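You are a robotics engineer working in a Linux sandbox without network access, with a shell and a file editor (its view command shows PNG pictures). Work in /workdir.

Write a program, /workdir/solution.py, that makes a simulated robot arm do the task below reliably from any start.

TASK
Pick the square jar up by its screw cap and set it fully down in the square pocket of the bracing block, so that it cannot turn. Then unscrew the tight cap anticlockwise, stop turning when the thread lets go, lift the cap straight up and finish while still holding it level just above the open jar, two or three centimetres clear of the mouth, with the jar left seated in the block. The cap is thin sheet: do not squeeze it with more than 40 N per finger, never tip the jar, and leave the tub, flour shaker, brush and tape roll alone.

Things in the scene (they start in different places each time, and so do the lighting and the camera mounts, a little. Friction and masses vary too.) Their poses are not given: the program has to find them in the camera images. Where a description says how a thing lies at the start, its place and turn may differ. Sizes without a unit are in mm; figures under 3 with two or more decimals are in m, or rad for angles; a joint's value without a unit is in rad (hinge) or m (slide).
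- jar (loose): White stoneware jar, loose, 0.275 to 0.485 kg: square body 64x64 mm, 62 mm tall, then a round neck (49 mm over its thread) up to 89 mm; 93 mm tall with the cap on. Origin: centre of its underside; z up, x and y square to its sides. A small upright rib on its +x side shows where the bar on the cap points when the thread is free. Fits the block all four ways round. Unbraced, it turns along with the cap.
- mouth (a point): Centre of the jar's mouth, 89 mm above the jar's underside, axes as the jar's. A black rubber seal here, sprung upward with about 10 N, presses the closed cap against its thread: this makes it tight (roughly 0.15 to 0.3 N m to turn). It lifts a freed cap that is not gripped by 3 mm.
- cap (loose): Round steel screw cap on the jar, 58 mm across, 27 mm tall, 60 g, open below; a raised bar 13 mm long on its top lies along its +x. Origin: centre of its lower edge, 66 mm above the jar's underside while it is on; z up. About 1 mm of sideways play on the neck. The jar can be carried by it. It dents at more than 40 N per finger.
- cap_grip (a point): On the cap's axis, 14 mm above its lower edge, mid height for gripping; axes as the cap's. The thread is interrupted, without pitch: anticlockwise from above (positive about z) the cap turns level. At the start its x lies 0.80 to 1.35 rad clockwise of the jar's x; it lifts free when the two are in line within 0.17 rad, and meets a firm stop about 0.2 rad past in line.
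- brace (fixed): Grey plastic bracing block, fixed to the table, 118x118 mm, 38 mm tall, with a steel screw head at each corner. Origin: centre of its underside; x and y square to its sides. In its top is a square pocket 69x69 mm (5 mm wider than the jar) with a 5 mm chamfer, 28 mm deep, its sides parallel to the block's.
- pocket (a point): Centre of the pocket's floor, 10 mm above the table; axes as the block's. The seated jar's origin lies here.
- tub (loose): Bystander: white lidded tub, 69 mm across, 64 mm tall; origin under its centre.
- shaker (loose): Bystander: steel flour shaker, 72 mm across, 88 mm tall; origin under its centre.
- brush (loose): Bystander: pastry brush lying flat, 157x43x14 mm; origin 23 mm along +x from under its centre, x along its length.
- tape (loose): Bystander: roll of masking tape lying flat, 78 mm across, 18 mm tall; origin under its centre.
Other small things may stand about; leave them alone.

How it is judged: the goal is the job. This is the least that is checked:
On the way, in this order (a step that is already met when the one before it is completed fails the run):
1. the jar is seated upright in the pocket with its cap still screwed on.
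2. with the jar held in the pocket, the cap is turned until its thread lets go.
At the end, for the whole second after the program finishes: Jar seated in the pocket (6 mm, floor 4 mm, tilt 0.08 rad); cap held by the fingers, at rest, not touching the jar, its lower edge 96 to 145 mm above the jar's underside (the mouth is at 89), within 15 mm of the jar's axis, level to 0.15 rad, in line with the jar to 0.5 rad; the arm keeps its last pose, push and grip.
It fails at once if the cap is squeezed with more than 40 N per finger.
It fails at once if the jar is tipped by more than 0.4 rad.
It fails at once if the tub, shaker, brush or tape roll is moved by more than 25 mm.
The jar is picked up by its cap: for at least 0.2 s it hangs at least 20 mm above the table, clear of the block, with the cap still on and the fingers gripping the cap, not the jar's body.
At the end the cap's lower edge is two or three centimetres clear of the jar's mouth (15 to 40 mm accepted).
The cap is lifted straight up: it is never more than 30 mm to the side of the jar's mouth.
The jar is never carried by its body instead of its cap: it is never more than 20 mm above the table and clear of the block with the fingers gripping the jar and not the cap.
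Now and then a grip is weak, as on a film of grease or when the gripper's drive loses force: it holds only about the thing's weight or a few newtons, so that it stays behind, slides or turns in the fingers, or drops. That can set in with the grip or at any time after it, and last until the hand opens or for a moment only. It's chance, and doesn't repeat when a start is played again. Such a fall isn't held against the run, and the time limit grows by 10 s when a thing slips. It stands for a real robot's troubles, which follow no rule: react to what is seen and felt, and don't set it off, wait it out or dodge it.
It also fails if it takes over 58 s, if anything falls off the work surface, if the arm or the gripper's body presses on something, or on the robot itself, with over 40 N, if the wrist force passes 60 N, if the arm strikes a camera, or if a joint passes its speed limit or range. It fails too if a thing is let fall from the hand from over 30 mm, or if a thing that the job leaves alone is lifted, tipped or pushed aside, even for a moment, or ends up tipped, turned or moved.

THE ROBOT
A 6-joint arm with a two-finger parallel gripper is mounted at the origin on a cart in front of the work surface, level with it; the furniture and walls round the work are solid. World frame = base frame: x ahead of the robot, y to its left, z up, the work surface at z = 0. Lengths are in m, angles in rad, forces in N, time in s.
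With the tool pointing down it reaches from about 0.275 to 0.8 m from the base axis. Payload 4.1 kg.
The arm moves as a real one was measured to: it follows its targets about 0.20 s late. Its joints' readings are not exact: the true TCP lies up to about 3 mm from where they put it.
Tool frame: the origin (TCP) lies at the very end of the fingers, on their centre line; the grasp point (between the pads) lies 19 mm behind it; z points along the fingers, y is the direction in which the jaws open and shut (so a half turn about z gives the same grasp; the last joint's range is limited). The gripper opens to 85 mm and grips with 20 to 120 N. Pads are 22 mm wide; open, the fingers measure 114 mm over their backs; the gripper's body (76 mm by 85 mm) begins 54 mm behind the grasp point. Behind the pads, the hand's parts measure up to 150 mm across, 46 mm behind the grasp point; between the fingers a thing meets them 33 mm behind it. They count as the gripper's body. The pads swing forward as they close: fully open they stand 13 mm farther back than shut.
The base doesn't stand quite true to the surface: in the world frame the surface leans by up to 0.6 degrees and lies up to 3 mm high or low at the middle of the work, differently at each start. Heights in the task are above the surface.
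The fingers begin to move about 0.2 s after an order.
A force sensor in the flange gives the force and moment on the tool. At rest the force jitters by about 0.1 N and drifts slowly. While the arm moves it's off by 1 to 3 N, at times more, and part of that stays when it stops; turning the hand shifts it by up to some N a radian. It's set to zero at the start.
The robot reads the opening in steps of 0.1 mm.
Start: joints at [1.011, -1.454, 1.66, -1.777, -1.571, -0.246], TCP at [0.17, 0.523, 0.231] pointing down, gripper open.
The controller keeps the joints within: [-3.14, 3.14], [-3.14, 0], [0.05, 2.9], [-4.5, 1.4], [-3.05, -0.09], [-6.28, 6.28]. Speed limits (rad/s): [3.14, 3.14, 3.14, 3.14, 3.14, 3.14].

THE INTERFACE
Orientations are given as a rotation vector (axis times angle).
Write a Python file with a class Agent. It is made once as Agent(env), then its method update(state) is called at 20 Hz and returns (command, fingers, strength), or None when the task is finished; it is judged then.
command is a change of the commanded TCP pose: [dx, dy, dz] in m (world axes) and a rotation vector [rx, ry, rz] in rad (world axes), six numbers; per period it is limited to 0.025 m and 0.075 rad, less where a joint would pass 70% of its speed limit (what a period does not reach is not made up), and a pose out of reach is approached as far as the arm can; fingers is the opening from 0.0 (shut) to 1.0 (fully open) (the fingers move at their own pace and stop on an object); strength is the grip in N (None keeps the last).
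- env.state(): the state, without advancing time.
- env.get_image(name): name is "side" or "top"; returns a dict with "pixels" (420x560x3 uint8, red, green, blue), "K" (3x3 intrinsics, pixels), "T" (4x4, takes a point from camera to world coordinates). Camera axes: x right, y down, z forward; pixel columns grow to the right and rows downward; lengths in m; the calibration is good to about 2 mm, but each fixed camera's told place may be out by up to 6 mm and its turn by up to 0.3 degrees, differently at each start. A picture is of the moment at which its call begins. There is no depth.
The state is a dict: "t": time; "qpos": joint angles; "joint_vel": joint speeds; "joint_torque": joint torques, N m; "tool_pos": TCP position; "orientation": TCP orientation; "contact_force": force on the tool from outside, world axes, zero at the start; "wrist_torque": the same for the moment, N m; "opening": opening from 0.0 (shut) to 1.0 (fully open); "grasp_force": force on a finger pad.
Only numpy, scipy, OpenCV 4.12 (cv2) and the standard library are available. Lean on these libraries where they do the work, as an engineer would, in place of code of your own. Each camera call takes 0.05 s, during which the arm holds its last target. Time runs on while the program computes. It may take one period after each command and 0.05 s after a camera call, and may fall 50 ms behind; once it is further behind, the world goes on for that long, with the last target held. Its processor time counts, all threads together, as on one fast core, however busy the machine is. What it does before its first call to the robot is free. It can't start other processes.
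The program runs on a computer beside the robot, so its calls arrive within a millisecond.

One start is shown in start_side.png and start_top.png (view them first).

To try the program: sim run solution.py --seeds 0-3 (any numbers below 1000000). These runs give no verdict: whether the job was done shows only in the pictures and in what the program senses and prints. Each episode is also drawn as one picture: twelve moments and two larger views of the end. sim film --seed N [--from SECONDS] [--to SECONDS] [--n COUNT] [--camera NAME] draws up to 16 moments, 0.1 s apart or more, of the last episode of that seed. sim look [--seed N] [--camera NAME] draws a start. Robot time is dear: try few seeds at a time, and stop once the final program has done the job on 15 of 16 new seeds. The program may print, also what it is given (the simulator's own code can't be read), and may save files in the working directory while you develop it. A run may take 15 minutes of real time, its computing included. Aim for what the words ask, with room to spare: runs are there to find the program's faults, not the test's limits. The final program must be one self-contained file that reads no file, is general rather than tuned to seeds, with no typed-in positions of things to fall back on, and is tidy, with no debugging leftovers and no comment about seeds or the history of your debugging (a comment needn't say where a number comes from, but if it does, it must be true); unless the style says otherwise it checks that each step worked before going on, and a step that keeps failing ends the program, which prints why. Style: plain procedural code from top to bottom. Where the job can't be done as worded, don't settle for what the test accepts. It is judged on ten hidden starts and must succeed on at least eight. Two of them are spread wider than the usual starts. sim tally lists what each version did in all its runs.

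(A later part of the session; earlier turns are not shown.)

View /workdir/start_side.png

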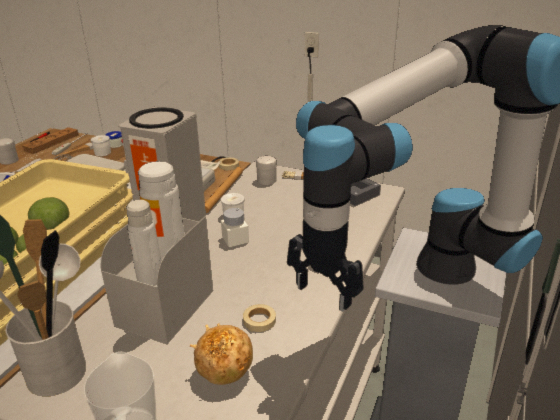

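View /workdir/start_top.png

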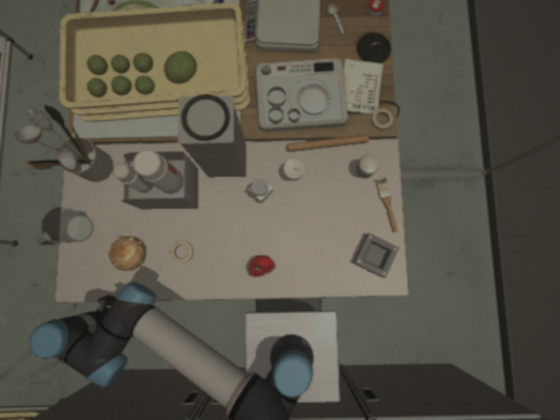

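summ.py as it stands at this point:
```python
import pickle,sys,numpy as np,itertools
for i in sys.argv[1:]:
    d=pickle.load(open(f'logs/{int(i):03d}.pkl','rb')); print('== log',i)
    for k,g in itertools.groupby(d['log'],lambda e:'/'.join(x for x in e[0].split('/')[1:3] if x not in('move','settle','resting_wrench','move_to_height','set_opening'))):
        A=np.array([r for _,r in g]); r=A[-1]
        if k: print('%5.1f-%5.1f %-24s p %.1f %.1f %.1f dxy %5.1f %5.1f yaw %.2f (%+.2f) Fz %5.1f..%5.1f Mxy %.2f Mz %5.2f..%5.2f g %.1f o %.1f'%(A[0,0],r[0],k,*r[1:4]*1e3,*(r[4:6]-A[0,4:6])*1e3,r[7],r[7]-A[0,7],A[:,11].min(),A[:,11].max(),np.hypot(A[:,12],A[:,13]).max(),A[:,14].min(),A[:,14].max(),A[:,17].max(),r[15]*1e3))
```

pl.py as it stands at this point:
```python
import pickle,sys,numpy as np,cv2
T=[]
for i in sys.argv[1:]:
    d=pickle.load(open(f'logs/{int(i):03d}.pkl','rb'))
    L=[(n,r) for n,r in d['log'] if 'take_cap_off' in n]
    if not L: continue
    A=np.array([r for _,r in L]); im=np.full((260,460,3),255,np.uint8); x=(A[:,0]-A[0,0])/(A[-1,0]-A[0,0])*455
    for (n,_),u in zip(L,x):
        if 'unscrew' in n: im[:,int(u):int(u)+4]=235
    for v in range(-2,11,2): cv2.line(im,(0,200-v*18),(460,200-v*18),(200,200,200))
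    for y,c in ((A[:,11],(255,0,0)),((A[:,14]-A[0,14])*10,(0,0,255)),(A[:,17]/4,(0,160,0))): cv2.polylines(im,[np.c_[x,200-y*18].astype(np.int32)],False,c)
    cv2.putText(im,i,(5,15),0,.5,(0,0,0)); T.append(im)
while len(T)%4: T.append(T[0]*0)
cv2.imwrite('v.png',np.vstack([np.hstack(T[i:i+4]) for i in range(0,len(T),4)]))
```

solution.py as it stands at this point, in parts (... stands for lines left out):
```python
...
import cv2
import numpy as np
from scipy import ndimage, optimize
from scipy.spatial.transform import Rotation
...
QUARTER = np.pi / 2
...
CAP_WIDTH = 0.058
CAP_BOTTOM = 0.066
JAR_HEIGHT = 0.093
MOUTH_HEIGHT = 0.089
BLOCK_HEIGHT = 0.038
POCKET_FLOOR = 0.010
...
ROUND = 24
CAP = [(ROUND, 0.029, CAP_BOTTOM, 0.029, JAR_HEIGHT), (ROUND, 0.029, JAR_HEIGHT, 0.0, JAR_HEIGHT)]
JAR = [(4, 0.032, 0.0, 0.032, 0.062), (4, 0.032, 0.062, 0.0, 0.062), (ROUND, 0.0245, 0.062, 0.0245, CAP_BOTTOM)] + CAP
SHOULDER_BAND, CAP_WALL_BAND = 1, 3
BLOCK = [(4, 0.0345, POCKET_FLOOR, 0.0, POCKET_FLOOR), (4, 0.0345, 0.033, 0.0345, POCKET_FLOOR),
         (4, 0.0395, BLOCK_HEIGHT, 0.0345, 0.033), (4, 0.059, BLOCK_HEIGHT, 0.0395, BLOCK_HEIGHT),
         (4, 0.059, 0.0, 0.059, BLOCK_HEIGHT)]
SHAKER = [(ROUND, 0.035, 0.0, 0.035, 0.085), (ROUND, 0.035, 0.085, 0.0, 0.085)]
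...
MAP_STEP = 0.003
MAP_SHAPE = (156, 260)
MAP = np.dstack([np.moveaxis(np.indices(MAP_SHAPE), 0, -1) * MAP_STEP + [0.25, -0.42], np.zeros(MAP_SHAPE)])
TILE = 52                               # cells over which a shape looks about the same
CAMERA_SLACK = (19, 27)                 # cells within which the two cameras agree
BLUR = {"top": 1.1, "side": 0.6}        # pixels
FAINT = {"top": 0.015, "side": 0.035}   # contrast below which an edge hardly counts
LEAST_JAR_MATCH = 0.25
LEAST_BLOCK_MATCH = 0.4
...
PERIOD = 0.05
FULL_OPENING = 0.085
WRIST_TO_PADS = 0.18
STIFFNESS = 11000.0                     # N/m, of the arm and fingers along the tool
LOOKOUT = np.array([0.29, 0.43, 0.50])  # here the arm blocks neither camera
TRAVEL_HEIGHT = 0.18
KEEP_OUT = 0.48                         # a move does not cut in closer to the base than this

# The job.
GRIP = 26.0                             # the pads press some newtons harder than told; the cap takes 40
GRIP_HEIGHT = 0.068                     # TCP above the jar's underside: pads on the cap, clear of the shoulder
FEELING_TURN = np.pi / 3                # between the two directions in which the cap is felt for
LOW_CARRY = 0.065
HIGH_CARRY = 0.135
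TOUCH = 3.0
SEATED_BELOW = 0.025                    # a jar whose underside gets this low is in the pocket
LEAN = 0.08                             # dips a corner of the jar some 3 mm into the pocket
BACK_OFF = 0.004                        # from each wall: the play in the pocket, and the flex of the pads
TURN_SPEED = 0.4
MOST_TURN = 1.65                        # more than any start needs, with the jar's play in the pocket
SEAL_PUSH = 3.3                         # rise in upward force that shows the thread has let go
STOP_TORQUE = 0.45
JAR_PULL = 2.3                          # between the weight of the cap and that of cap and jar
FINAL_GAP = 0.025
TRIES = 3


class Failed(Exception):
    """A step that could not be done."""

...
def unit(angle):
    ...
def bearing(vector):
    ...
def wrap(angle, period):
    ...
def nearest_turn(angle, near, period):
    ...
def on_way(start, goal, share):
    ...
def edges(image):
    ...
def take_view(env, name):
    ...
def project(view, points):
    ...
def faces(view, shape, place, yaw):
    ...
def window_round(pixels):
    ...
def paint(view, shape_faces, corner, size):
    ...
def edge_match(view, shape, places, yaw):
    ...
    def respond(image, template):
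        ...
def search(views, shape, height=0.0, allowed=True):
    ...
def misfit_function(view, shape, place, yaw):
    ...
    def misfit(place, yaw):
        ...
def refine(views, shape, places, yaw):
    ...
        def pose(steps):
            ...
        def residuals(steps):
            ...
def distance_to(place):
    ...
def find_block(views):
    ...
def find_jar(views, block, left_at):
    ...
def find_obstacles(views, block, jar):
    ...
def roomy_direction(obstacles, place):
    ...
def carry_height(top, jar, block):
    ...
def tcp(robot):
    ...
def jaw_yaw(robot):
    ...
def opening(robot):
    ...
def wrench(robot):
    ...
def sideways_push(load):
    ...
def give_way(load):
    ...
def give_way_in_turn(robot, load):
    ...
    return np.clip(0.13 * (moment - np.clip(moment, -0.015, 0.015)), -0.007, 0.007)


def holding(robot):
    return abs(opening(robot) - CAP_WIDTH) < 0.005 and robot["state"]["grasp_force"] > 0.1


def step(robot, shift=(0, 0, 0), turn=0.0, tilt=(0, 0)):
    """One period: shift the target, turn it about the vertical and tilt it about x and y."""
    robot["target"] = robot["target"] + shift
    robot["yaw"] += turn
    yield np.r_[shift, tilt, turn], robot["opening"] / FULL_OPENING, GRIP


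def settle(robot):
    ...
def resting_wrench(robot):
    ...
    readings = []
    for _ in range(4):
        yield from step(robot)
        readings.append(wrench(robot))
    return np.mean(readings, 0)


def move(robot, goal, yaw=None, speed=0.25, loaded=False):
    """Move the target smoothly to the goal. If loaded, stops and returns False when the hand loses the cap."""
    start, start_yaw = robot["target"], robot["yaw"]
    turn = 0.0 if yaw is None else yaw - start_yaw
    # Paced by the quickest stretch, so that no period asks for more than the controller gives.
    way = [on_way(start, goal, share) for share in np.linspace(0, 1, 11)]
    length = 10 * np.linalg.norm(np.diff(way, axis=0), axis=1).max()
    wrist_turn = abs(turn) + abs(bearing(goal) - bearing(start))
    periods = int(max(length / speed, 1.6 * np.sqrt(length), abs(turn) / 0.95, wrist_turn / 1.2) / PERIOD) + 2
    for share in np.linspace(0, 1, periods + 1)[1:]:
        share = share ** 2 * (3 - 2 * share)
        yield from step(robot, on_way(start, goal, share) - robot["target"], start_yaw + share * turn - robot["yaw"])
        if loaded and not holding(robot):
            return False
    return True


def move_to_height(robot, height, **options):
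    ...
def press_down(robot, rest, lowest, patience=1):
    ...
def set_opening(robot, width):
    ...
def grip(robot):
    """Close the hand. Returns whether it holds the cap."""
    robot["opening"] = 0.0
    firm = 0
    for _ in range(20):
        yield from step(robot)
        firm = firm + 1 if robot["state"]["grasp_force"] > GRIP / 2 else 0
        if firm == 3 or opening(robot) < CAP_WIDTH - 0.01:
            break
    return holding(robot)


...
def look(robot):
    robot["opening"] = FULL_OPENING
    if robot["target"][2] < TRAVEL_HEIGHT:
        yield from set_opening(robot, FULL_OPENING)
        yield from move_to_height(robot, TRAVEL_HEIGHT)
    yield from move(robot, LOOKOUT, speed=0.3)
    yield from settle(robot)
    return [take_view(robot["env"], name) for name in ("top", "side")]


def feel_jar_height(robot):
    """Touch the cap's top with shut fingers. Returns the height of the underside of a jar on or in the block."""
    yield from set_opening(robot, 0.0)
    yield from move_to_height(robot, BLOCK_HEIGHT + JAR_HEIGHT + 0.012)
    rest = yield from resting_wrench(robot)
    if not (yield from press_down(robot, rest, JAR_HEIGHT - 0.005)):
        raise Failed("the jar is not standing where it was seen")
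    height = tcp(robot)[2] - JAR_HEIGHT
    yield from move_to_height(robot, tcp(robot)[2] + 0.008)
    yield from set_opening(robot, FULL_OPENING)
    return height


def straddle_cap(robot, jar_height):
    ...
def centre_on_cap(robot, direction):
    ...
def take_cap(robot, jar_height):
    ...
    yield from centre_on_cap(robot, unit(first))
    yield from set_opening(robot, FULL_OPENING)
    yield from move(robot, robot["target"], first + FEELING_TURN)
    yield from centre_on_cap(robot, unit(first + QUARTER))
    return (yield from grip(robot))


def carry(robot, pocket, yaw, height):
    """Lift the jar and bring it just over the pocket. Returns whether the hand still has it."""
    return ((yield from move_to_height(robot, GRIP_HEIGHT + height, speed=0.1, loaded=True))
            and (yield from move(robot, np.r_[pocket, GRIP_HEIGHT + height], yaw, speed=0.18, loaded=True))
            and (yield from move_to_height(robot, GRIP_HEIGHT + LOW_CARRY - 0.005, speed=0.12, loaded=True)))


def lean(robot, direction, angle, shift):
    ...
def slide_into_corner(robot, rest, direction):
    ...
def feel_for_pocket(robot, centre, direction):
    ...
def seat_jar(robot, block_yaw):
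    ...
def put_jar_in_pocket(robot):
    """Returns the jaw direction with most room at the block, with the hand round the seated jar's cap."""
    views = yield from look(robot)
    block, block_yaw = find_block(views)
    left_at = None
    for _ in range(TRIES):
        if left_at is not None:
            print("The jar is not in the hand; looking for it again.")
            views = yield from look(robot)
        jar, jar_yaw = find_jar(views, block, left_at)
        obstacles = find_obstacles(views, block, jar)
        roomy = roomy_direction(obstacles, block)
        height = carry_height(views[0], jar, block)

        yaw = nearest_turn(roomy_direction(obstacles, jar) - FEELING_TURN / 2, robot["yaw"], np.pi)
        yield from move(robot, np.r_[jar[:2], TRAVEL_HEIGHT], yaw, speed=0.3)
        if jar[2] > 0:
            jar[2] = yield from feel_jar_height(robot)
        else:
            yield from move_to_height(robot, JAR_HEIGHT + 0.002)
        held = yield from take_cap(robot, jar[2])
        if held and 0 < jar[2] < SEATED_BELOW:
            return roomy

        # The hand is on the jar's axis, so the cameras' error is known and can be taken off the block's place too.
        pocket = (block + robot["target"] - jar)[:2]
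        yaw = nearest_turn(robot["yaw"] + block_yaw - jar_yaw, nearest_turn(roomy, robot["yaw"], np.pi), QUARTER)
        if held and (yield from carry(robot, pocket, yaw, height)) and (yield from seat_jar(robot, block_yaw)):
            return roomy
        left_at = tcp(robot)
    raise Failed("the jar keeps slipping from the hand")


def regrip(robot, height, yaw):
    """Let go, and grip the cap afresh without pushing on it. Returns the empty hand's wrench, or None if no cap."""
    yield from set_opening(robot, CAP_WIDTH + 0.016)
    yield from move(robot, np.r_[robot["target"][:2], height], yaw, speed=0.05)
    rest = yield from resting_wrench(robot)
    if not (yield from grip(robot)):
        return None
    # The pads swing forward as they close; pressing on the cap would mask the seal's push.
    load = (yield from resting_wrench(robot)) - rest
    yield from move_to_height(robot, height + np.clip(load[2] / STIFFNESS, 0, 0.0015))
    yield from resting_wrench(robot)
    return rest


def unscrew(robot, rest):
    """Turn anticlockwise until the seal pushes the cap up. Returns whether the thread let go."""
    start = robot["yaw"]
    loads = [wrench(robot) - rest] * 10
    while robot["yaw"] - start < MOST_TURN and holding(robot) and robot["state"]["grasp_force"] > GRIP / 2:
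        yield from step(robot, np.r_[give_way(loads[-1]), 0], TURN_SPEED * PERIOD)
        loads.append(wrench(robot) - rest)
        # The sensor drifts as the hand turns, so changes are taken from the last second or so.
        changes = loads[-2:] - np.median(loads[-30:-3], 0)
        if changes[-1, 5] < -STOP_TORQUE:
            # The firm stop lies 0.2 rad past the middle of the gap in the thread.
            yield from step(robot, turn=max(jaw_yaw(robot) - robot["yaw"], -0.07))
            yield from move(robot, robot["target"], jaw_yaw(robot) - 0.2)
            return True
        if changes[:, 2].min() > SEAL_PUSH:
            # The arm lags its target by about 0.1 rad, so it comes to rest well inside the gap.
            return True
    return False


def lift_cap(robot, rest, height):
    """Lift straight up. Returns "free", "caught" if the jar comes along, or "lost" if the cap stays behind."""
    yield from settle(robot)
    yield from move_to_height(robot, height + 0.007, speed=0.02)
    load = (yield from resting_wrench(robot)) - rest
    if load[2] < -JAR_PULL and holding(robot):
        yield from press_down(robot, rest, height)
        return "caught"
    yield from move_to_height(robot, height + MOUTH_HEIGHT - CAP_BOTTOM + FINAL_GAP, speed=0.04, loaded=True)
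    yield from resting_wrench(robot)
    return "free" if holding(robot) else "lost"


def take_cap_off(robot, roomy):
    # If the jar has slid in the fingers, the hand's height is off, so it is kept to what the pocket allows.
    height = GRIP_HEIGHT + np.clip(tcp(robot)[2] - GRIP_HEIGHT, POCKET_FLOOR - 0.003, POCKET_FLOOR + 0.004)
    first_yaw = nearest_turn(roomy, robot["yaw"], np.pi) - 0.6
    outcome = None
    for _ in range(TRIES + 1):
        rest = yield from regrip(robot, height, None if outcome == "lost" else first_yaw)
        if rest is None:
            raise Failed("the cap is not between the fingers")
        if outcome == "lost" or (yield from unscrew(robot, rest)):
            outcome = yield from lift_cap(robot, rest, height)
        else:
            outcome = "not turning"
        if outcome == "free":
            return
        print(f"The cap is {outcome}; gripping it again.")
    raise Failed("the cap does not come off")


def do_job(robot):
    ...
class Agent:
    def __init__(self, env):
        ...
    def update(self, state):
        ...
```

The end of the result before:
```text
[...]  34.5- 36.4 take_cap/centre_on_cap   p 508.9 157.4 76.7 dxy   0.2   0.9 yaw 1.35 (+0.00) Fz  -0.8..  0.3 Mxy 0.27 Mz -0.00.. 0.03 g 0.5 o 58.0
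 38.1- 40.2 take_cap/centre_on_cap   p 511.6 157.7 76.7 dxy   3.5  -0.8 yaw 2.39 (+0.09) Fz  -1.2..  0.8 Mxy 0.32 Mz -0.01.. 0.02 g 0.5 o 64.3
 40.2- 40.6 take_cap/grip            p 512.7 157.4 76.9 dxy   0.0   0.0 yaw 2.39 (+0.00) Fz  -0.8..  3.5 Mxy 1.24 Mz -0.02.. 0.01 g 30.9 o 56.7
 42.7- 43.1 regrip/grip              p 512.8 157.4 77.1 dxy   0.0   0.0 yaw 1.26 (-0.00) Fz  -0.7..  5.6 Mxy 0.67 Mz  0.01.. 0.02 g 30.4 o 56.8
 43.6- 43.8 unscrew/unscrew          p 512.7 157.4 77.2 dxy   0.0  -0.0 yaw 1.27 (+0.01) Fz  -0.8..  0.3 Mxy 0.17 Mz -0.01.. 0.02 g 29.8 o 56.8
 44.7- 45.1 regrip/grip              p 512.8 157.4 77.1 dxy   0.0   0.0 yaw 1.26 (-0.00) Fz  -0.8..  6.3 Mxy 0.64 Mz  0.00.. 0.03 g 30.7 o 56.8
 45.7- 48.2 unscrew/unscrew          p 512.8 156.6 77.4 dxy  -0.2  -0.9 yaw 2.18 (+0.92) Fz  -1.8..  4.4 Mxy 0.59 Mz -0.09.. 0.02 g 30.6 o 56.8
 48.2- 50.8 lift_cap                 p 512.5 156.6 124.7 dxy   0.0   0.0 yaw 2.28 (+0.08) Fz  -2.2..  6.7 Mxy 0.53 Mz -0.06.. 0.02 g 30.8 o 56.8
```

```bash
cd /workdir; python3 - <<'E'
import pickle
for i,a,b in ((14,28.3,31.5),(14,36.5,38),(14,45.2,49),(15,42.8,44),(11,23.3,25)):
    print(i,' '.join('%.2f:%.0f/%.1f/%.0f'%(r[0],r[17],r[15]*1e3,r[11]) for n,r in pickle.load(open(f'logs/{i:03d}.pkl','rb'))['log'] if a<r[0]<b)); print()
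E
```

```text
14 28.35:0/67.9/1 28.40:0/67.9/1 28.45:0/62.2/0 28.50:31/56.7/10 28.55:31/56.7/6 28.60:31/56.7/6 28.65:31/56.7/6 28.70:30/56.7/4 28.75:30/56.7/-2 28.80:30/56.7/-6 28.85:30/56.7/-5 28.90:30/56.7/-6 28.95:30/56.7/-5 29.00:30/56.7/-6 29.05:30/56.7/-4 29.10:30/56.7/-4 29.15:30/56.7/-4 29.20:30/56.7/-4 29.25:30/56.7/-4 29.30:30/56.7/-4 29.35:30/56.7/-5 29.40:30/56.7/-4 29.45:30/56.7/-4 29.50:30/56.7/-3 29.55:30/56.7/-4 29.60:30/56.7/-4 29.65:30/56.7/-5 29.70:30/56.7/-5 29.75:30/56.7/-4 29.80:30/56.7/-5 29.85:30/56.7/-5 29.90:30/56.7/-5 29.95:30/56.7/-4 30.00:30/56.7/-3 30.05:30/56.7/-4 30.10:30/56.7/-4 30.15:30/56.7/-3 30.20:30/56.7/-4 30.25:30/56.7/-3 30.30:30/56.7/-4 30.35:30/56.7/-4 30.40:30/56.7/-4 30.45:30/56.7/-6 30.50:30/56.7/-6 30.55:30/56.7/-6 30.60:30/56.7/-4 30.65:30/56.7/-4 30.70:30/56.7/-4 30.75:30/56.7/-5 30.80:30/56.7/-4 30.85:30/56.7/-4 30.90:30/56.7/-1 30.95:30/56.7/-2 31.00:37/56.4/-6 31.05:37/56.4/-3 31.10:37/56.4/-4 31.15:37/56.4/-4 31.20:37/56.4/-4 31.25:37/56.4/-4 31.30:37/56.4/-4 31.35:37/56.4/-4 31.40:37/56.4/-4 31.45:37/56.4/-4

14 36.55:0/74.0/2 36.60:0/74.0/1 36.65:0/74.0/2 36.70:0/74.0/2 36.75:0/68.3/2 36.80:0/61.2/1 36.85:30/56.7/8 36.90:30/56.7/7 36.95:30/56.7/6 37.00:30/56.7/4 37.05:23/56.8/1 37.10:8/57.4/2 37.15:7/57.5/3 37.20:7/57.5/2 37.25:7/57.5/3 37.30:7/57.5/2 37.35:7/57.5/2 37.40:7/57.5/2 37.45:7/57.5/2 37.50:7/57.5/2 37.55:7/57.5/1 37.60:7/57.5/1 37.65:7/57.5/2 37.70:0/63.2/2 37.75:0/70.2/2 37.80:0/73.9/1 37.85:0/74.0/2 37.90:0/74.0/2 37.95:0/74.0/2

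14 45.25:0/74.0/0 45.30:0/74.0/1 45.35:0/74.0/0 45.40:0/74.0/1 45.45:0/68.3/0 45.50:0/61.2/1 45.55:31/56.8/5 45.60:31/56.8/4 45.65:31/56.8/5 45.70:29/56.8/2 45.75:29/56.8/2 45.80:26/56.8/1 45.85:18/57.1/1 45.90:17/57.1/2 45.95:17/57.1/1 46.00:17/57.1/1 46.05:17/57.1/1 46.10:17/57.1/1 46.15:17/57.1/1 46.20:17/57.1/0 46.25:17/57.1/1 46.30:17/57.1/-0 46.35:17/57.1/-0 46.40:17/57.1/-0 46.45:17/57.1/-0 46.50:17/57.1/-1 46.55:17/57.1/-1 46.60:17/57.1/-0 46.65:17/57.1/-0 46.70:17/57.1/0 46.75:17/57.1/-0 46.80:17/57.1/-1 46.85:17/57.1/-0 46.90:17/57.1/-1 46.95:17/57.1/-0 47.00:17/57.1/-1 47.05:17/57.1/-0 47.10:17/57.1/-1 47.15:17/57.1/-1 47.20:17/57.1/-1 47.25:17/57.1/-1 47.30:17/57.1/-1 47.35:17/57.1/-0 47.40:17/57.1/-0 47.45:17/57.1/-0 47.50:17/57.1/-0 47.55:17/57.1/-0 47.60:17/57.1/-1 47.65:17/57.1/-1 47.70:17/57.1/-1 47.75:17/57.1/0 47.80:17/57.1/-0 47.85:17/57.1/-0 47.90:17/57.1/0 47.95:17/57.1/-0 48.00:17/57.1/1 48.05:17/57.1/-0 48.10:17/57.1/0 48.15:17/57.1/1 48.20:17/57.1/0 48.25:17/57.1/-0 48.30:17/57.1/-1 48.35:17/57.1/-1 48.40:17/57.1/-1 48.45:17/57.1/-1

15 42.84:0/74.0/-1 42.89:0/74.0/-0 42.94:0/68.3/-1 42.99:0/61.2/-1 43.04:30/56.8/6 43.09:30/56.8/3 43.14:30/56.8/3 43.19:30/56.8/3 43.24:30/56.8/3 43.29:30/56.8/3 43.34:30/56.8/3 43.39:30/56.8/3 43.44:30/56.8/3 43.49:30/56.8/2 43.54:30/56.8/1 43.59:30/56.8/-0 43.64:30/56.8/-1 43.69:30/56.8/-1 43.74:30/56.8/-0 43.79:30/56.8/0 43.84:7/57.5/-1 43.89:6/57.5/-1 43.94:5/57.6/-1 43.99:5/57.6/-0

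11 23.31:0/68.3/0 23.36:0/61.2/1 23.41:30/57.0/5 23.46:30/57.0/4 23.51:30/57.0/4 23.56:30/57.0/3 23.61:30/57.0/3 23.66:15/57.4/0 23.71:10/57.5/1 23.76:10/57.5/2 23.81:9/57.5/1 23.86:9/57.5/1 23.91:9/57.5/1 23.96:9/57.5/0 24.01:9/57.5/0 24.06:9/57.5/0 24.11:9/57.5/0 24.16:9/57.5/1 24.21:8/57.5/0 24.26:7/57.5/0 24.31:5/57.5/-0 24.36:8/57.4/1 24.41:9/57.2/1 24.46:9/57.2/0 24.51:10/57.2/-0 24.56:11/57.2/1 24.61:12/57.2/1 24.66:15/57.2/0 24.71:11/57.4/1 24.76:10/57.5/0 24.81:9/57.5/1 24.86:9/57.5/1 24.91:9/57.5/0 24.96:9/57.5/1
```

```bash
cd /workdir; python3 - <<'E'
s=open('solution.py').read()
def rep(a,b):
    global s
    assert a in s, a
    s=s.replace(a,b)
rep("GRIP = 26.0                             # the pads press some newtons harder than told; the cap takes 40","GRIP = 20.0                             # the pads press harder than told, the more so after a slip")
rep("FINAL_GAP = 0.025","FINAL_GAP = 0.026")
rep("    for _ in range(TRIES + 1):\n        rest = yield from regrip","    for _ in range(2 * TRIES):\n        rest = yield from regrip")
open('solution.py','w').write(s)
E
cat > fC.txt <<'E'
FAULTS=[]
_u=unscrew; _k=[0]
def unscrew(robot,rest):
    if _k[0]==0: _k[0]=1; return True
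    r=yield from _u(robot,rest)
    print('unscrew',r,robot['state']['t'])
    _k[0]+=r
    return r and _k[0]>2
E
cat solution.py wrap.txt inj.txt fC.txt > dev.py; sim run dev.py --seeds 16 | grep -v -e refine -e roomy; python3 summ.py 16 | tail -22; python3 pl.py 16
```

```text
seed 16: ran (44.23 s, 0.62 s of it while the program computed)
  peaks (forces smoothed over 0.04 s; joint_speed as a share of its limit): {'wrist_N': 9.34, 'joint_speed': 0.49}
  printed:
    log 16
    search 0.74
    search 0.5
    search 0.71
    carry_height 0.135
    The jar is on the pocket's rim; feeling for the walls.
    The cap is caught; gripping it again.
    unscrew True 35.625
    The cap is not turning; gripping it again.
    unscrew True 40.125
    The cap is off and held above the jar.
seed 16 drawn, picture: /workdir/pics/film_34_16.png
1 run
 13.3- 13.6 take_cap/grip            p 587.3 -74.9 68.3 dxy   0.0   0.0 yaw 1.96 (-0.00) Fz   0.4..  9.1 Mxy 1.67 Mz -0.05..-0.03 g 23.9 o 57.0
 13.7- 16.9 carry                    p 525.0 97.6 148.9 dxy -62.1 172.4 yaw 1.60 (-0.36) Fz  -6.1..  3.0 Mxy 0.50 Mz -0.05.. 0.05 g 23.8 o 57.0
 16.9- 17.4 seat_jar                 p 524.7 97.6 127.8 dxy   0.0   0.0 yaw 1.60 (-0.00) Fz  -5.3.. -3.4 Mxy 0.40 Mz  0.01.. 0.05 g 23.1 o 57.0
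 17.4- 19.4 seat_jar/press_down      p 525.6 97.8 104.2 dxy   0.4   0.2 yaw 1.60 (+0.00) Fz  -4.9..  7.4 Mxy 1.04 Mz  0.01.. 0.06 g 24.2 o 57.0
 19.5- 19.6 seat_jar                 p 525.4 97.8 104.6 dxy   0.0   0.0 yaw 1.60 (-0.00) Fz   0.2..  5.0 Mxy 0.57 Mz  0.05.. 0.06 g 24.0 o 57.0
 19.7- 24.1 seat_jar/feel_for_pocket p 523.3 102.2 106.8 dxy   1.1   0.4 yaw 1.66 (+0.06) Fz  -5.3..  9.7 Mxy 1.03 Mz -0.03.. 0.16 g 24.3 o 57.0
 24.2- 24.6 seat_jar                 p 526.4 98.0 107.5 dxy   0.0   0.0 yaw 1.66 (+0.00) Fz  -5.4.. -3.3 Mxy 0.42 Mz  0.02.. 0.05 g 23.2 o 57.0
 24.7- 27.1 seat_jar/press_down      p 527.0 98.0 77.0 dxy  -0.3   0.0 yaw 1.66 (+0.00) Fz  -5.0.. 10.4 Mxy 0.47 Mz -0.00.. 0.07 g 24.5 o 57.0
 27.2- 28.6 regrip                   p 526.4 98.0 77.1 dxy   0.0   0.0 yaw 1.15 (-0.51) Fz  -1.2..  8.9 Mxy 0.69 Mz  0.00.. 0.08 g 24.4 o 74.0
 28.6- 29.0 regrip/grip              p 526.5 98.0 77.3 dxy   0.0   0.0 yaw 1.15 (-0.00) Fz  -0.0..  3.8 Mxy 0.32 Mz  0.05.. 0.08 g 24.5 o 57.1
 29.1- 29.5 regrip                   p 526.5 97.9 77.4 dxy   0.0   0.0 yaw 1.15 (-0.00) Fz   0.9..  3.2 Mxy 0.27 Mz  0.05.. 0.08 g 24.4 o 57.1
 29.6- 30.4 lift_cap                 p 526.1 98.0 83.7 dxy   0.0   0.0 yaw 1.15 (+0.00) Fz  -5.1..  0.9 Mxy 0.29 Mz  0.05.. 0.09 g 24.2 o 57.1
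 30.5- 31.0 lift_cap/press_down      p 526.1 98.0 78.8 dxy   0.0   0.0 yaw 1.15 (+0.00) Fz  -4.9.. -3.0 Mxy 0.31 Mz  0.04.. 0.07 g 23.8 o 57.1
 31.0- 31.6 regrip                   p 526.4 98.0 77.1 dxy   0.0   0.0 yaw 1.15 (+0.00) Fz  -4.5..  2.9 Mxy 0.33 Mz  0.04.. 0.08 g 24.4 o 74.0
 31.7- 32.1 regrip/grip              p 526.5 98.0 77.3 dxy   0.0   0.0 yaw 1.15 (+0.00) Fz   0.4..  5.3 Mxy 0.36 Mz  0.06.. 0.08 g 24.5 o 57.1
 32.1- 32.6 regrip                   p 526.5 98.0 77.4 dxy   0.0   0.0 yaw 1.15 (-0.00) Fz   0.8..  3.7 Mxy 0.54 Mz  0.05.. 0.08 g 24.4 o 57.1
 32.6- 35.6 unscrew/unscrew          p 526.3 98.5 77.6 dxy  -0.4   0.6 yaw 2.25 (+1.10) Fz  -0.2..  4.5 Mxy 0.54 Mz -0.13.. 0.08 g 24.5 o 57.1
 35.6- 37.7 regrip                   p 526.0 98.6 77.1 dxy   0.0   0.0 yaw 1.15 (-1.12) Fz  -1.3..  7.7 Mxy 0.62 Mz -0.11.. 0.07 g 24.8 o 74.0
 37.8- 38.2 regrip/grip              p 526.0 98.6 77.2 dxy   0.0   0.0 yaw 1.15 (-0.00) Fz  -0.2..  3.9 Mxy 0.31 Mz  0.02.. 0.06 g 25.5 o 57.2
 38.2- 38.7 regrip                   p 526.0 98.6 77.3 dxy   0.0   0.0 yaw 1.15 (-0.00) Fz   0.1..  2.3 Mxy 0.22 Mz  0.03.. 0.07 g 25.4 o 57.2
 38.7- 40.1 unscrew/unscrew          p 525.7 98.5 77.3 dxy  -0.2   0.0 yaw 1.50 (+0.35) Fz  -0.2..  3.8 Mxy 1.16 Mz -1.11.. 0.07 g 25.6 o 57.2
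 40.1- 42.8 lift_cap                 p 525.8 98.6 125.9 dxy   0.0   0.0 yaw 1.33 (-0.13) Fz  -2.1..  0.6 Mxy 0.40 Mz  0.03.. 0.08 g 25.2 o 57.2
```

```bash
cd /workdir; python3 - <<'E'
s=open('solution.py').read()
def rep(a,b):
    global s
    assert a in s, a
    s=s.replace(a,b)
rep('''def step(robot''','''def holding_firmly(robot):
    return holding(robot) and robot["state"]["grasp_force"] > GRIP / 2


def step(robot''')
rep('''speed=0.25, loaded=False):
    """Move the target smoothly to the goal. If loaded, stops and returns False when the hand loses the cap."""''','''speed=0.25, as_long_as=None):
    """Move the target smoothly to the goal. Stops and returns False if as_long_as(robot) ceases to be true."""''')
rep("if loaded and not holding(robot):","if as_long_as and not as_long_as(robot):")
rep('''holding(robot) and robot["state"]["grasp_force"] > GRIP / 2:
        yield from step(robot, np.r_[give_way(loads''','''holding_firmly(robot):
        yield from step(robot, np.r_[give_way(loads''')
rep('''firm + 1 if robot["state"]["grasp_force"] > GRIP / 2 else 0''','''firm + 1 if holding_firmly(robot) else 0''')
a=s.index("def regrip("); b=s.index("def unscrew(")
regrip=s[a:b]; s=s[:a]+s[b:]
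rep("def carry(robot","def lift_jar(robot") 
a=s.index("def lift_jar("); b=s.index("def lean(")
s=s[:a]+regrip.replace("height, yaw):","height, yaw=None):")+'''def lift_jar(robot, height):
    """Lift the jar straight up, setting it down to grip afresh if the grip goes weak. Returns whether it is up."""
    start = robot["target"][2]
    for _ in range(TRIES):
        if (yield from move_to_height(robot, GRIP_HEIGHT + height, speed=0.1, as_long_as=holding_firmly)):
            return True
        if not holding(robot):
            return False
        print("The grip is weak; setting the jar down to grip it again.")
        yield from move_to_height(robot, min(tcp(robot)[2], start + JAR_HEIGHT - GRIP_HEIGHT), speed=0.1)
        rest = yield from resting_wrench(robot)
        yield from press_down(robot, rest, start)
        if not holding(robot) or (yield from regrip(robot, start)) is None:
            return False
    return False


def carry(robot, pocket, yaw, height):
    """Bring the jar to just over the pocket. Returns whether the hand still has it."""
    return ((yield from lift_jar(robot, height))
            and (yield from move(robot, np.r_[pocket, GRIP_HEIGHT + height], yaw, speed=0.18, as_long_as=holding))
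            and (yield from move_to_height(robot, GRIP_HEIGHT + LOW_CARRY, speed=0.12, as_long_as=holding)))


'''+s[b:]
rep('''    yield from move_to_height(robot, height + MOUTH_HEIGHT - CAP_BOTTOM + FINAL_GAP, speed=0.04, loaded=True)''','''    yield from move_to_height(robot, height + MOUTH_HEIGHT - CAP_BOTTOM + FINAL_GAP, speed=0.04, as_long_as=holding)''')
rep('''np.clip(load[2] / STIFFNESS, 0, 0.0015))
    yield from resting_wrench(robot)''','''np.clip(load[2] / STIFFNESS, 0, 0.0015))
    yield from resting_wrench(robot)''')
rep('''    robot["opening"] = FULL_OPENING
    if robot["target"][2] < TRAVEL_HEIGHT:
        yield from set_opening(robot, FULL_OPENING)
        yield from move_to_height(robot, TRAVEL_HEIGHT)
''','''    yield from set_opening(robot, FULL_OPENING)
    if robot["target"][2] < TRAVEL_HEIGHT:
        yield from move_to_height(robot, TRAVEL_HEIGHT)
''')
rep('''    """Returns the jaw direction with most room at the block, with the hand round the seated jar's cap."""''','''    """Seat the jar, ending with the hand round its cap. Returns the jaw direction with most room at the block."""''')
rep('''        if outcome == "lost" or (yield''','''        # A cap that was lost on the way up has dropped back on the neck already unscrewed.
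        if outcome == "lost" or (yield''')
open('solution.py','w').write(s)
E
sed -n '1,75p;215,700p' solution.py; awk 'length>120' solution.py; python3 -m pyflakes solution.py
```

```text
"""Seat a square jar in a bracing block, unscrew its cap and hold the cap above the mouth.

The jar and the block are found by matching painted models to both cameras. The cameras'
error is then taken out by feeling for the cap with the fingers, and seating and
unscrewing are guided by the wrist's force sensor. Every step that takes time is a
generator that yields one command per period; do_job() runs them in order.
"""
import cv2
import numpy as np
from scipy import ndimage, optimize
from scipy.spatial.transform import Rotation

cv2.setNumThreads(1)
QUARTER = np.pi / 2

# The things.
CAP_WIDTH = 0.058
CAP_BOTTOM = 0.066
JAR_HEIGHT = 0.093
MOUTH_HEIGHT = 0.089
BLOCK_HEIGHT = 0.038
POCKET_FLOOR = 0.010

# A shape is a list of bands in painting order: (sides, half width, height, next half width, next height).
ROUND = 24
CAP = [(ROUND, 0.029, CAP_BOTTOM, 0.029, JAR_HEIGHT), (ROUND, 0.029, JAR_HEIGHT, 0.0, JAR_HEIGHT)]
JAR = [(4, 0.032, 0.0, 0.032, 0.062), (4, 0.032, 0.062, 0.0, 0.062), (ROUND, 0.0245, 0.062, 0.0245, CAP_BOTTOM)] + CAP
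SHOULDER_BAND, CAP_WALL_BAND = 1, 3
BLOCK = [(4, 0.0345, POCKET_FLOOR, 0.0, POCKET_FLOOR), (4, 0.0345, 0.033, 0.0345, POCKET_FLOOR),
         (4, 0.0395, BLOCK_HEIGHT, 0.0345, 0.033), (4, 0.059, BLOCK_HEIGHT, 0.0395, BLOCK_HEIGHT),
         (4, 0.059, 0.0, 0.059, BLOCK_HEIGHT)]
SHAKER = [(ROUND, 0.035, 0.0, 0.035, 0.085), (ROUND, 0.035, 0.085, 0.0, 0.085)]

# The part of the table that is searched, as a grid of points: x by rows, y by columns.
MAP_STEP = 0.003
MAP_SHAPE = (156, 260)
MAP = np.dstack([np.moveaxis(np.indices(MAP_SHAPE), 0, -1) * MAP_STEP + [0.25, -0.42], np.zeros(MAP_SHAPE)])
TILE = 52                               # cells over which a shape looks about the same
CAMERA_SLACK = (19, 27)                 # cells within which the two cameras agree
BLUR = {"top": 1.1, "side": 0.6}        # pixels
FAINT = {"top": 0.015, "side": 0.035}   # contrast below which an edge hardly counts
LEAST_JAR_MATCH = 0.25
LEAST_BLOCK_MATCH = 0.4

# The robot.
PERIOD = 0.05
FULL_OPENING = 0.085
WRIST_TO_PADS = 0.18
STIFFNESS = 11000.0                     # N/m, of the arm and fingers along the tool
LOOKOUT = np.array([0.29, 0.43, 0.50])  # here the arm blocks neither camera
TRAVEL_HEIGHT = 0.18
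KEEP_OUT = 0.48                         # a move does not cut in closer to the base than this

# The job.
GRIP = 20.0                             # the pads press harder than told, the more so after a slip
GRIP_HEIGHT = 0.068                     # TCP above the jar's underside: pads on the cap, clear of the shoulder
FEELING_TURN = np.pi / 3                # between the two directions in which the cap is felt for
LOW_CARRY = 0.065
HIGH_CARRY = 0.135
TOUCH = 3.0
SEATED_BELOW = 0.025                    # a jar whose underside gets this low is in the pocket
LEAN = 0.08                             # dips a corner of the jar some 3 mm into the pocket
BACK_OFF = 0.004                        # from each wall: the play in the pocket, and the flex of the pads
TURN_SPEED = 0.4
MOST_TURN = 1.65                        # more than any start needs, with the jar's play in the pocket
SEAL_PUSH = 3.3                         # rise in upward force that shows the thread has let go
STOP_TORQUE = 0.45
JAR_PULL = 2.3                          # between the weight of the cap and that of cap and jar
FINAL_GAP = 0.026
TRIES = 3


class Failed(Exception):
    """A step that could not be done."""


    def misfit(place, yaw):
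        layers = paint(view, faces(view, shape, place, yaw), corner, size)[1][rows, columns]
        basis = np.c_[layers, sectors * (1 - layers.sum(1, keepdims=True))]
        normal = basis.T @ basis + 0.05 * np.eye(basis.shape[1])
        return (colours - basis @ np.linalg.solve(normal, basis.T @ colours)).ravel()

    return misfit


def refine(views, shape, places, yaw):
    """Place and yaw at which the painted shape fits both pictures best."""
    for _ in range(2):
        misfits = [misfit_function(view, shape, place, yaw) for view, place in zip(views, places)]
        scales = [np.std(misfit(place, yaw)) for misfit, place in zip(misfits, places)]

        def pose(steps):
            return places + np.c_[0.001 * steps[1:].reshape(2, 2), [0, 0]], yaw + 0.02 * steps[0]

        def residuals(steps):
            moved, turned = pose(steps)
            return np.concatenate([misfit(place, turned) / scale
                                   for misfit, place, scale in zip(misfits, moved, scales)])

        result = optimize.least_squares(residuals, np.zeros(5), loss="soft_l1", max_nfev=6, xtol=1e-2,
                                        jac=lambda steps: optimize.approx_fprime(steps, residuals, 0.7))
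        places, yaw = pose(result.x)
    # The side camera counts as much as the top one across its line of sight, and less along it.
    from_top, from_side = places
    along = np.r_[unit(bearing(from_top - views[1]["T"][:3, 3])), 0]
    return (from_top + from_side) / 2 - 0.25 * along * (along @ (from_side - from_top)), yaw


def distance_to(place):
    return np.linalg.norm((MAP - place)[..., :2], axis=2)


def find_block(views):
    match, places, yaw = search(views, BLOCK)
    if match < LEAST_BLOCK_MATCH:
        raise Failed("the block is not to be seen")
    return refine(views, BLOCK, places, yaw)


def find_jar(views, block, left_at):
    """The jar on the table, or near where the hand last had it, which may be on the block."""
    if left_at is None:
        height, allowed = 0.0, distance_to(block) > 0.07
    elif np.hypot(*(left_at - block)[:2]) < 0.05:
        height, allowed = (POCKET_FLOOR + BLOCK_HEIGHT) / 2, distance_to(block) < 0.07
    else:
        height, allowed = 0.0, (distance_to(block) > 0.07) & (distance_to(left_at) < 0.12)
    match, places, yaw = search(views, JAR, height, allowed)
    if match < LEAST_JAR_MATCH:
        raise Failed("no upright jar is to be seen")
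    return refine(views, JAR, places, yaw)


def find_obstacles(views, block, jar):
    """Map of what may be in the hand's way: the shaker, and anything large that is not table-coloured."""
    colours = cv2.remap(np.log(views[0]["pixels"] + 20), project(views[0], MAP), None, cv2.INTER_LINEAR)
    odd = np.abs(colours - np.median(colours, (0, 1))).max(2) > 0.15
    odd &= (distance_to(block) > 0.065) & (distance_to(jar) > 0.05)
    large = ndimage.binary_opening(np.pad(odd, 20, mode="edge"), np.ones((21, 21)))[20:-20, 20:-20]
    # A patch that reaches right up to the jar or the block is a shadow.
    patches = ndimage.label(large)[0]
    shadows = patches[(distance_to(block) < 0.068) | (distance_to(jar) < 0.053)]
    shaker = search(views, SHAKER, allowed=distance_to(jar) > 0.06)[1][0]
    return (large & ~np.isin(patches, shadows)) | (distance_to(shaker) < 0.036)


def roomy_direction(obstacles, place):
    """The jaw direction with most room: across the line to what is near, or else across the line to the base."""
    weights = np.maximum(0.11 - distance_to(place)[obstacles], 0)
    crowding = weights @ unit(2 * bearing((MAP[obstacles] - place).T)) + 0.1 * unit(2 * bearing(place))
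    return bearing(crowding) / 2 + QUARTER


def carry_height(top, jar, block):
    """Low, so that a slip is only a short drop, unless the top view shows anything along the way."""
    way = np.min([distance_to(on_way(jar, block, share)) for share in np.linspace(0, 1, 20)], 0) < 0.065
    way &= (distance_to(jar) > 0.068) & (distance_to(block) > 0.10)
    contrast = cv2.remap(top["contrast"], project(top, MAP + [0, 0, 0.05]), None, cv2.INTER_LINEAR)
    return HIGH_CARRY if (contrast[way] > FAINT["top"] ** 2).sum() > 3 else LOW_CARRY


# ---------------------------------------------------------------- moving and feeling

def tcp(robot):
    return np.array(robot["state"]["tool_pos"])


def jaw_yaw(robot):
    """Direction in which the jaws open, as measured."""
    jaws = Rotation.from_rotvec(robot["state"]["orientation"]).apply([0, 1, 0])
    return nearest_turn(bearing(jaws), robot["yaw"], 2 * np.pi)


def opening(robot):
    return robot["state"]["opening"] * FULL_OPENING


def wrench(robot):
    return np.r_[robot["state"]["contact_force"], robot["state"]["wrist_torque"]]


def sideways_push(load):
    """Level force on the fingers, from its moment at the wrist, which is far less noisy."""
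    return np.array([-load[4], load[3]]) / WRIST_TO_PADS


def give_way(load):
    """One period's sideways step by which the hand yields to a push."""
    push = sideways_push(load)
    size = np.hypot(*push) + 1e-9
    return push / size * np.clip(0.00004 * (size - 1.0), 0, 0.0004)


def give_way_in_turn(robot, load):
    """One period's turn by which the hand yields to a moment about its axis."""
    moment = load[3:] @ Rotation.from_rotvec(robot["state"]["orientation"]).apply([0, 0, -1])
    return np.clip(0.13 * (moment - np.clip(moment, -0.015, 0.015)), -0.007, 0.007)


def holding(robot):
    return abs(opening(robot) - CAP_WIDTH) < 0.005 and robot["state"]["grasp_force"] > 0.1


def holding_firmly(robot):
    return holding(robot) and robot["state"]["grasp_force"] > GRIP / 2


def step(robot, shift=(0, 0, 0), turn=0.0, tilt=(0, 0)):
    """One period: shift the target, turn it about the vertical and tilt it about x and y."""
    robot["target"] = robot["target"] + shift
    robot["yaw"] += turn
    yield np.r_[shift, tilt, turn], robot["opening"] / FULL_OPENING, GRIP


def settle(robot):
    """Wait for the arm to reach its target."""
    for _ in range(14):
        if np.linalg.norm(tcp(robot) - robot["target"]) < 0.0007 and abs(jaw_yaw(robot) - robot["yaw"]) < 0.01:
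            return
        yield from step(robot)
    if np.linalg.norm(tcp(robot) - robot["target"]) > 0.0012 or abs(jaw_yaw(robot) - robot["yaw"]) > 0.015:
        # The controller has cut a command short, so its target is not the one reckoned here.
        robot["target"], robot["yaw"] = tcp(robot), jaw_yaw(robot)


def resting_wrench(robot):
    yield from settle(robot)
    readings = []
    for _ in range(4):
        yield from step(robot)
        readings.append(wrench(robot))
    return np.mean(readings, 0)


def move(robot, goal, yaw=None, speed=0.25, as_long_as=None):
    """Move the target smoothly to the goal. Stops and returns False if as_long_as(robot) ceases to be true."""
    start, start_yaw = robot["target"], robot["yaw"]
    turn = 0.0 if yaw is None else yaw - start_yaw
    # Paced by the quickest stretch, so that no period asks for more than the controller gives.
    way = [on_way(start, goal, share) for share in np.linspace(0, 1, 11)]
    length = 10 * np.linalg.norm(np.diff(way, axis=0), axis=1).max()
    wrist_turn = abs(turn) + abs(bearing(goal) - bearing(start))
    periods = int(max(length / speed, 1.6 * np.sqrt(length), abs(turn) / 0.95, wrist_turn / 1.2) / PERIOD) + 2
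    for share in np.linspace(0, 1, periods + 1)[1:]:
        share = share ** 2 * (3 - 2 * share)
        yield from step(robot, on_way(start, goal, share) - robot["target"], start_yaw + share * turn - robot["yaw"])
        if as_long_as and not as_long_as(robot):
            return False
    return True


def move_to_height(robot, height, **options):
    return (yield from move(robot, np.r_[robot["target"][:2], height], **options))


def press_down(robot, rest, lowest, patience=1):
    """Creep down, yielding sideways. Returns whether something stopped the hand above `lowest`."""
    blocked = []
    for _ in range(160):
        load = wrench(robot) - rest
        if load[2] > TOUCH:
            blocked.append(tcp(robot)[2])
            drop = tcp(robot)[2] - 0.0003 - robot["target"][2]
        else:
            drop = max(-0.0008, lowest - robot["target"][2])
        yield from step(robot, np.r_[give_way(load), drop])
        if len(blocked) > patience and blocked[-1 - patience] - blocked[-1] < 0.0003:
            return True
        if tcp(robot)[2] < lowest + 0.001:
            return False
    return True


def set_opening(robot, width):
    robot["opening"] = width
    for _ in range(30):
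        yield from step(robot)
        if abs(opening(robot) - width) < 0.004:
            return
    raise Failed("the fingers do not move as told")


def grip(robot):
    """Close the hand. Returns whether it holds the cap."""
    robot["opening"] = 0.0
    firm = 0
    for _ in range(20):
        yield from step(robot)
        firm = firm + 1 if holding_firmly(robot) else 0
        if firm == 3 or opening(robot) < CAP_WIDTH - 0.01:
            break
    return holding(robot)


# ---------------------------------------------------------------- the steps of the job

def look(robot):
    yield from set_opening(robot, FULL_OPENING)
    if robot["target"][2] < TRAVEL_HEIGHT:
        yield from move_to_height(robot, TRAVEL_HEIGHT)
    yield from move(robot, LOOKOUT, speed=0.3)
    yield from settle(robot)
    return [take_view(robot["env"], name) for name in ("top", "side")]


def feel_jar_height(robot):
    """Touch the cap's top with shut fingers. Returns the height of the underside of a jar on or in the block."""
    yield from set_opening(robot, 0.0)
    yield from move_to_height(robot, BLOCK_HEIGHT + JAR_HEIGHT + 0.012)
    rest = yield from resting_wrench(robot)
    if not (yield from press_down(robot, rest, JAR_HEIGHT - 0.005)):
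        raise Failed("the jar is not standing where it was seen")
    height = tcp(robot)[2] - JAR_HEIGHT
    yield from move_to_height(robot, tcp(robot)[2] + 0.008)
    yield from set_opening(robot, FULL_OPENING)
    return height


def straddle_cap(robot, jar_height):
    """Lower the open fingers on either side of the cap; if one lands on it, try further over."""
    for sidestep in (0.0, 0.008, -0.016):
        yield from move(robot, robot["target"] + np.r_[sidestep * unit(robot["yaw"]), 0])
        rest = yield from resting_wrench(robot)
        if not (yield from press_down(robot, rest, jar_height + GRIP_HEIGHT)):
            return
        yield from move_to_height(robot, jar_height + JAR_HEIGHT)
    raise Failed("the fingers do not get round the cap")


def centre_on_cap(robot, direction):
    """Close slowly until one finger meets the cap, then move along `direction` until the cap is midway."""
    rest = yield from resting_wrench(robot)
    jaws = unit(robot["yaw"])
    while opening(robot) > CAP_WIDTH + 0.001:
        if robot["opening"] < CAP_WIDTH - 0.015:
            raise Failed("the fingers do not close")
        robot["opening"] -= 0.0009
        yield from step(robot)
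        push = sideways_push(wrench(robot) - rest) @ jaws
        if abs(push) > 0.4:
            offset = np.sign(push) * (opening(robot) - CAP_WIDTH) / 2
            robot["opening"] = opening(robot)
            yield from move(robot, robot["target"] + np.r_[offset * direction / (direction @ jaws), 0])
            yield from settle(robot)
            return


def take_cap(robot, jar_height):
    """Centre the hand on the cap along two jaw directions and grip. Returns whether it holds the cap."""
    first = robot["yaw"]
    yield from straddle_cap(robot, jar_height)
    yield from centre_on_cap(robot, unit(first))
    yield from set_opening(robot, FULL_OPENING)
    yield from move(robot, robot["target"], first + FEELING_TURN)
    yield from centre_on_cap(robot, unit(first + QUARTER))
    return (yield from grip(robot))


def regrip(robot, height, yaw=None):
    """Let go, and grip the cap afresh without pushing on it. Returns the empty hand's wrench, or None if no cap."""
    yield from set_opening(robot, CAP_WIDTH + 0.016)
    yield from move(robot, np.r_[robot["target"][:2], height], yaw, speed=0.05)
    rest = yield from resting_wrench(robot)
    if not (yield from grip(robot)):
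        return None
    # The pads swing forward as they close; pressing on the cap would mask the seal's push.
    load = (yield from resting_wrench(robot)) - rest
    yield from move_to_height(robot, height + np.clip(load[2] / STIFFNESS, 0, 0.0015))
    yield from resting_wrench(robot)
    return rest


def lift_jar(robot, height):
    """Lift the jar straight up, setting it down to grip afresh if the grip goes weak. Returns whether it is up."""
    start = robot["target"][2]
    for _ in range(TRIES):
        if (yield from move_to_height(robot, GRIP_HEIGHT + height, speed=0.1, as_long_as=holding_firmly)):
            return True
        if not holding(robot):
            return False
        print("The grip is weak; setting the jar down to grip it again.")
        yield from move_to_height(robot, min(tcp(robot)[2], start + JAR_HEIGHT - GRIP_HEIGHT), speed=0.1)
        rest = yield from resting_wrench(robot)
        yield from press_down(robot, rest, start)
        if not holding(robot) or (yield from regrip(robot, start)) is None:
            return False
    return False


def carry(robot, pocket, yaw, height):
    """Bring the jar to just over the pocket. Returns whether the hand still has it."""
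    return ((yield from lift_jar(robot, height))
            and (yield from move(robot, np.r_[pocket, GRIP_HEIGHT + height], yaw, speed=0.18, as_long_as=holding))
            and (yield from move_to_height(robot, GRIP_HEIGHT + LOW_CARRY, speed=0.12, as_long_as=holding)))


def lean(robot, direction, angle, shift):
    """Lean the held jar about its underside, top towards `direction`, and shift it."""
    shift = shift + np.r_[angle * GRIP_HEIGHT * unit(direction), 0]
    for _ in range(10):
        yield from step(robot, shift / 10, tilt=angle / 10 * unit(direction + QUARTER))


def slide_into_corner(robot, rest, direction):
    """Slide until the jar presses lightly on both walls of a corner, and let them square it up."""
    walls = unit(direction + np.array([-0.5, 0.5]) * QUARTER)
    start = robot["target"][:2]
    yaws = []
    for _ in range(100):
        load = wrench(robot) - rest
        felt = walls @ sideways_push(load) < -2.8
        lead = walls @ (robot["target"] - tcp(robot))[:2]
        rise = 0.0001 if load[2] > 1.8 else 0.0
        yield from step(robot, np.r_[np.where(felt, 0.0003 - lead, 0.0004) @ walls, rise], give_way_in_turn(robot, load))
        if felt.all():
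            yaws.append(robot["yaw"])
        square = len(yaws) > 12 and abs(yaws[-1] - yaws[-10]) < 0.008
        if square or (walls @ (robot["target"][:2] - start)).max() > 0.022 or not holding(robot):
            return


def feel_for_pocket(robot, centre, direction):
    """Dip one corner of the jar into the pocket to find its walls, and end upright over its middle."""
    yield from lean(robot, direction, LEAN, np.r_[centre - 0.009 * unit(direction) - robot["target"][:2], 0])
    rest = yield from resting_wrench(robot)
    yield from press_down(robot, rest, GRIP_HEIGHT + SEATED_BELOW)
    yield from move_to_height(robot, tcp(robot)[2] + 0.0016)
    yield from settle(robot)
    yaw = robot["yaw"]
    yield from slide_into_corner(robot, rest, direction)
    yield from lean(robot, direction + robot["yaw"] - yaw, -LEAN, np.r_[-np.sqrt(2) * BACK_OFF * unit(direction), 0.0015])


def seat_jar(robot, block_yaw):
    """Lower the jar to the pocket's floor. Returns whether the hand still has it."""
    centre = robot["target"][:2]
    seated_below = GRIP_HEIGHT + SEATED_BELOW
    for attempt in range(TRIES + 1):
        if attempt:
            print("The jar is on the pocket's rim; feeling for the walls.")
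            # Stopped well below the rim, the jar has slid in the fingers and may be in the pocket after all.
            on_rim = tcp(robot)[2] > GRIP_HEIGHT + BLOCK_HEIGHT - 0.005
            yield from move_to_height(robot, tcp(robot)[2] + (0.007 if on_rim else 0.035))
            yield from feel_for_pocket(robot, centre, block_yaw + QUARTER * (0.5, 2.5, 1.5)[attempt - 1])
            seated_below = robot["target"][2] - 0.015
        rest = yield from resting_wrench(robot)
        yield from press_down(robot, rest, GRIP_HEIGHT - 0.002, patience=6)
        if not holding(robot):
            return False
        if tcp(robot)[2] < seated_below:
            return True
    raise Failed("the jar does not go into the pocket")


def put_jar_in_pocket(robot):
    """Seat the jar, ending with the hand round its cap. Returns the jaw direction with most room at the block."""
    views = yield from look(robot)
    block, block_yaw = find_block(views)
    left_at = None
    for _ in range(TRIES):
        if left_at is not None:
            print("The jar is not in the hand; looking for it again.")
            views = yield from look(robot)
        jar, jar_yaw = find_jar(views, block, left_at)
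        obstacles = find_obstacles(views, block, jar)
        roomy = roomy_direction(obstacles, block)
        height = carry_height(views[0], jar, block)

        yaw = nearest_turn(roomy_direction(obstacles, jar) - FEELING_TURN / 2, robot["yaw"], np.pi)
        yield from move(robot, np.r_[jar[:2], TRAVEL_HEIGHT], yaw, speed=0.3)
        if jar[2] > 0:
            jar[2] = yield from feel_jar_height(robot)
        else:
            yield from move_to_height(robot, JAR_HEIGHT + 0.002)
        held = yield from take_cap(robot, jar[2])
        if held and 0 < jar[2] < SEATED_BELOW:
            return roomy

        # The hand is on the jar's axis, so the cameras' error is known and can be taken off the block's place too.
        pocket = (block + robot["target"] - jar)[:2]
        yaw = nearest_turn(robot["yaw"] + block_yaw - jar_yaw, nearest_turn(roomy, robot["yaw"], np.pi), QUARTER)
        if held and (yield from carry(robot, pocket, yaw, height)) and (yield from seat_jar(robot, block_yaw)):
            return roomy
        left_at = tcp(robot)
    raise Failed("the jar keeps slipping from the hand")


def unscrew(robot, rest):
    """Turn anticlockwise until the seal pushes the cap up. Returns whether the thread let go."""
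    start = robot["yaw"]
    loads = [wrench(robot) - rest] * 10
    while robot["yaw"] - start < MOST_TURN and holding_firmly(robot):
        yield from step(robot, np.r_[give_way(loads[-1]), 0], TURN_SPEED * PERIOD)
        loads.append(wrench(robot) - rest)
        # The sensor drifts as the hand turns, so changes are taken from the last second or so.
        changes = loads[-2:] - np.median(loads[-30:-3], 0)
        if changes[-1, 5] < -STOP_TORQUE:
            # The firm stop lies 0.2 rad past the middle of the gap in the thread.
            yield from step(robot, turn=max(jaw_yaw(robot) - robot["yaw"], -0.07))
            yield from move(robot, robot["target"], jaw_yaw(robot) - 0.2)
            return True
        if changes[:, 2].min() > SEAL_PUSH:
            # The arm lags its target by about 0.1 rad, so it comes to rest well inside the gap.
            return True
    return False


def lift_cap(robot, rest, height):
    """Lift straight up. Returns "free", "caught" if the jar comes along, or "lost" if the cap stays behind."""
    yield from settle(robot)
    yield from move_to_height(robot, height + 0.007, speed=0.02)
    load = (yield from resting_wrench(robot)) - rest
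    if load[2] < -JAR_PULL and holding(robot):
        yield from press_down(robot, rest, height)
        return "caught"
    yield from move_to_height(robot, height + MOUTH_HEIGHT - CAP_BOTTOM + FINAL_GAP, speed=0.04, as_long_as=holding)
    yield from resting_wrench(robot)
    return "free" if holding(robot) else "lost"


def take_cap_off(robot, roomy):
    # If the jar has slid in the fingers, the hand's height is off, so it is kept to what the pocket allows.
    height = GRIP_HEIGHT + np.clip(tcp(robot)[2] - GRIP_HEIGHT, POCKET_FLOOR - 0.003, POCKET_FLOOR + 0.004)
    first_yaw = nearest_turn(roomy, robot["yaw"], np.pi) - 0.6
    outcome = None
    for _ in range(2 * TRIES):
        rest = yield from regrip(robot, height, None if outcome == "lost" else first_yaw)
        if rest is None:
            raise Failed("the cap is not between the fingers")
        # A cap that was lost on the way up has dropped back on the neck already unscrewed.
        if outcome == "lost" or (yield from unscrew(robot, rest)):
            outcome = yield from lift_cap(robot, rest, height)
        else:
            outcome = "not turning"
        if outcome == "free":
            return
        print(f"The cap is {outcome}; gripping it again.")
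    raise Failed("the cap does not come off")


def do_job(robot):
    roomy = yield from put_jar_in_pocket(robot)
    yield from take_cap_off(robot, roomy)
    print("The cap is off and held above the jar.")


class Agent:
    def __init__(self, env):
        state = env.state()
        self.robot = {"env": env, "state": state, "target": np.array(state["tool_pos"]), "yaw": 0.0,
                      "opening": FULL_OPENING}
        self.robot["yaw"] = jaw_yaw(self.robot)
        self.job = do_job(self.robot)

    def update(self, state):
        self.robot["state"] = state
        try:
            return next(self.job, None)
        except Failed as reason:
            print(f"Stopped at {state['t']:.1f} s: {reason}.")
            return None
        yield from step(robot, np.r_[np.where(felt, 0.0003 - lead, 0.0004) @ walls, rise], give_way_in_turn(robot, load))
    yield from lean(robot, direction + robot["yaw"] - yaw, -LEAN, np.r_[-np.sqrt(2) * BACK_OFF * unit(direction), 0.0015])
```

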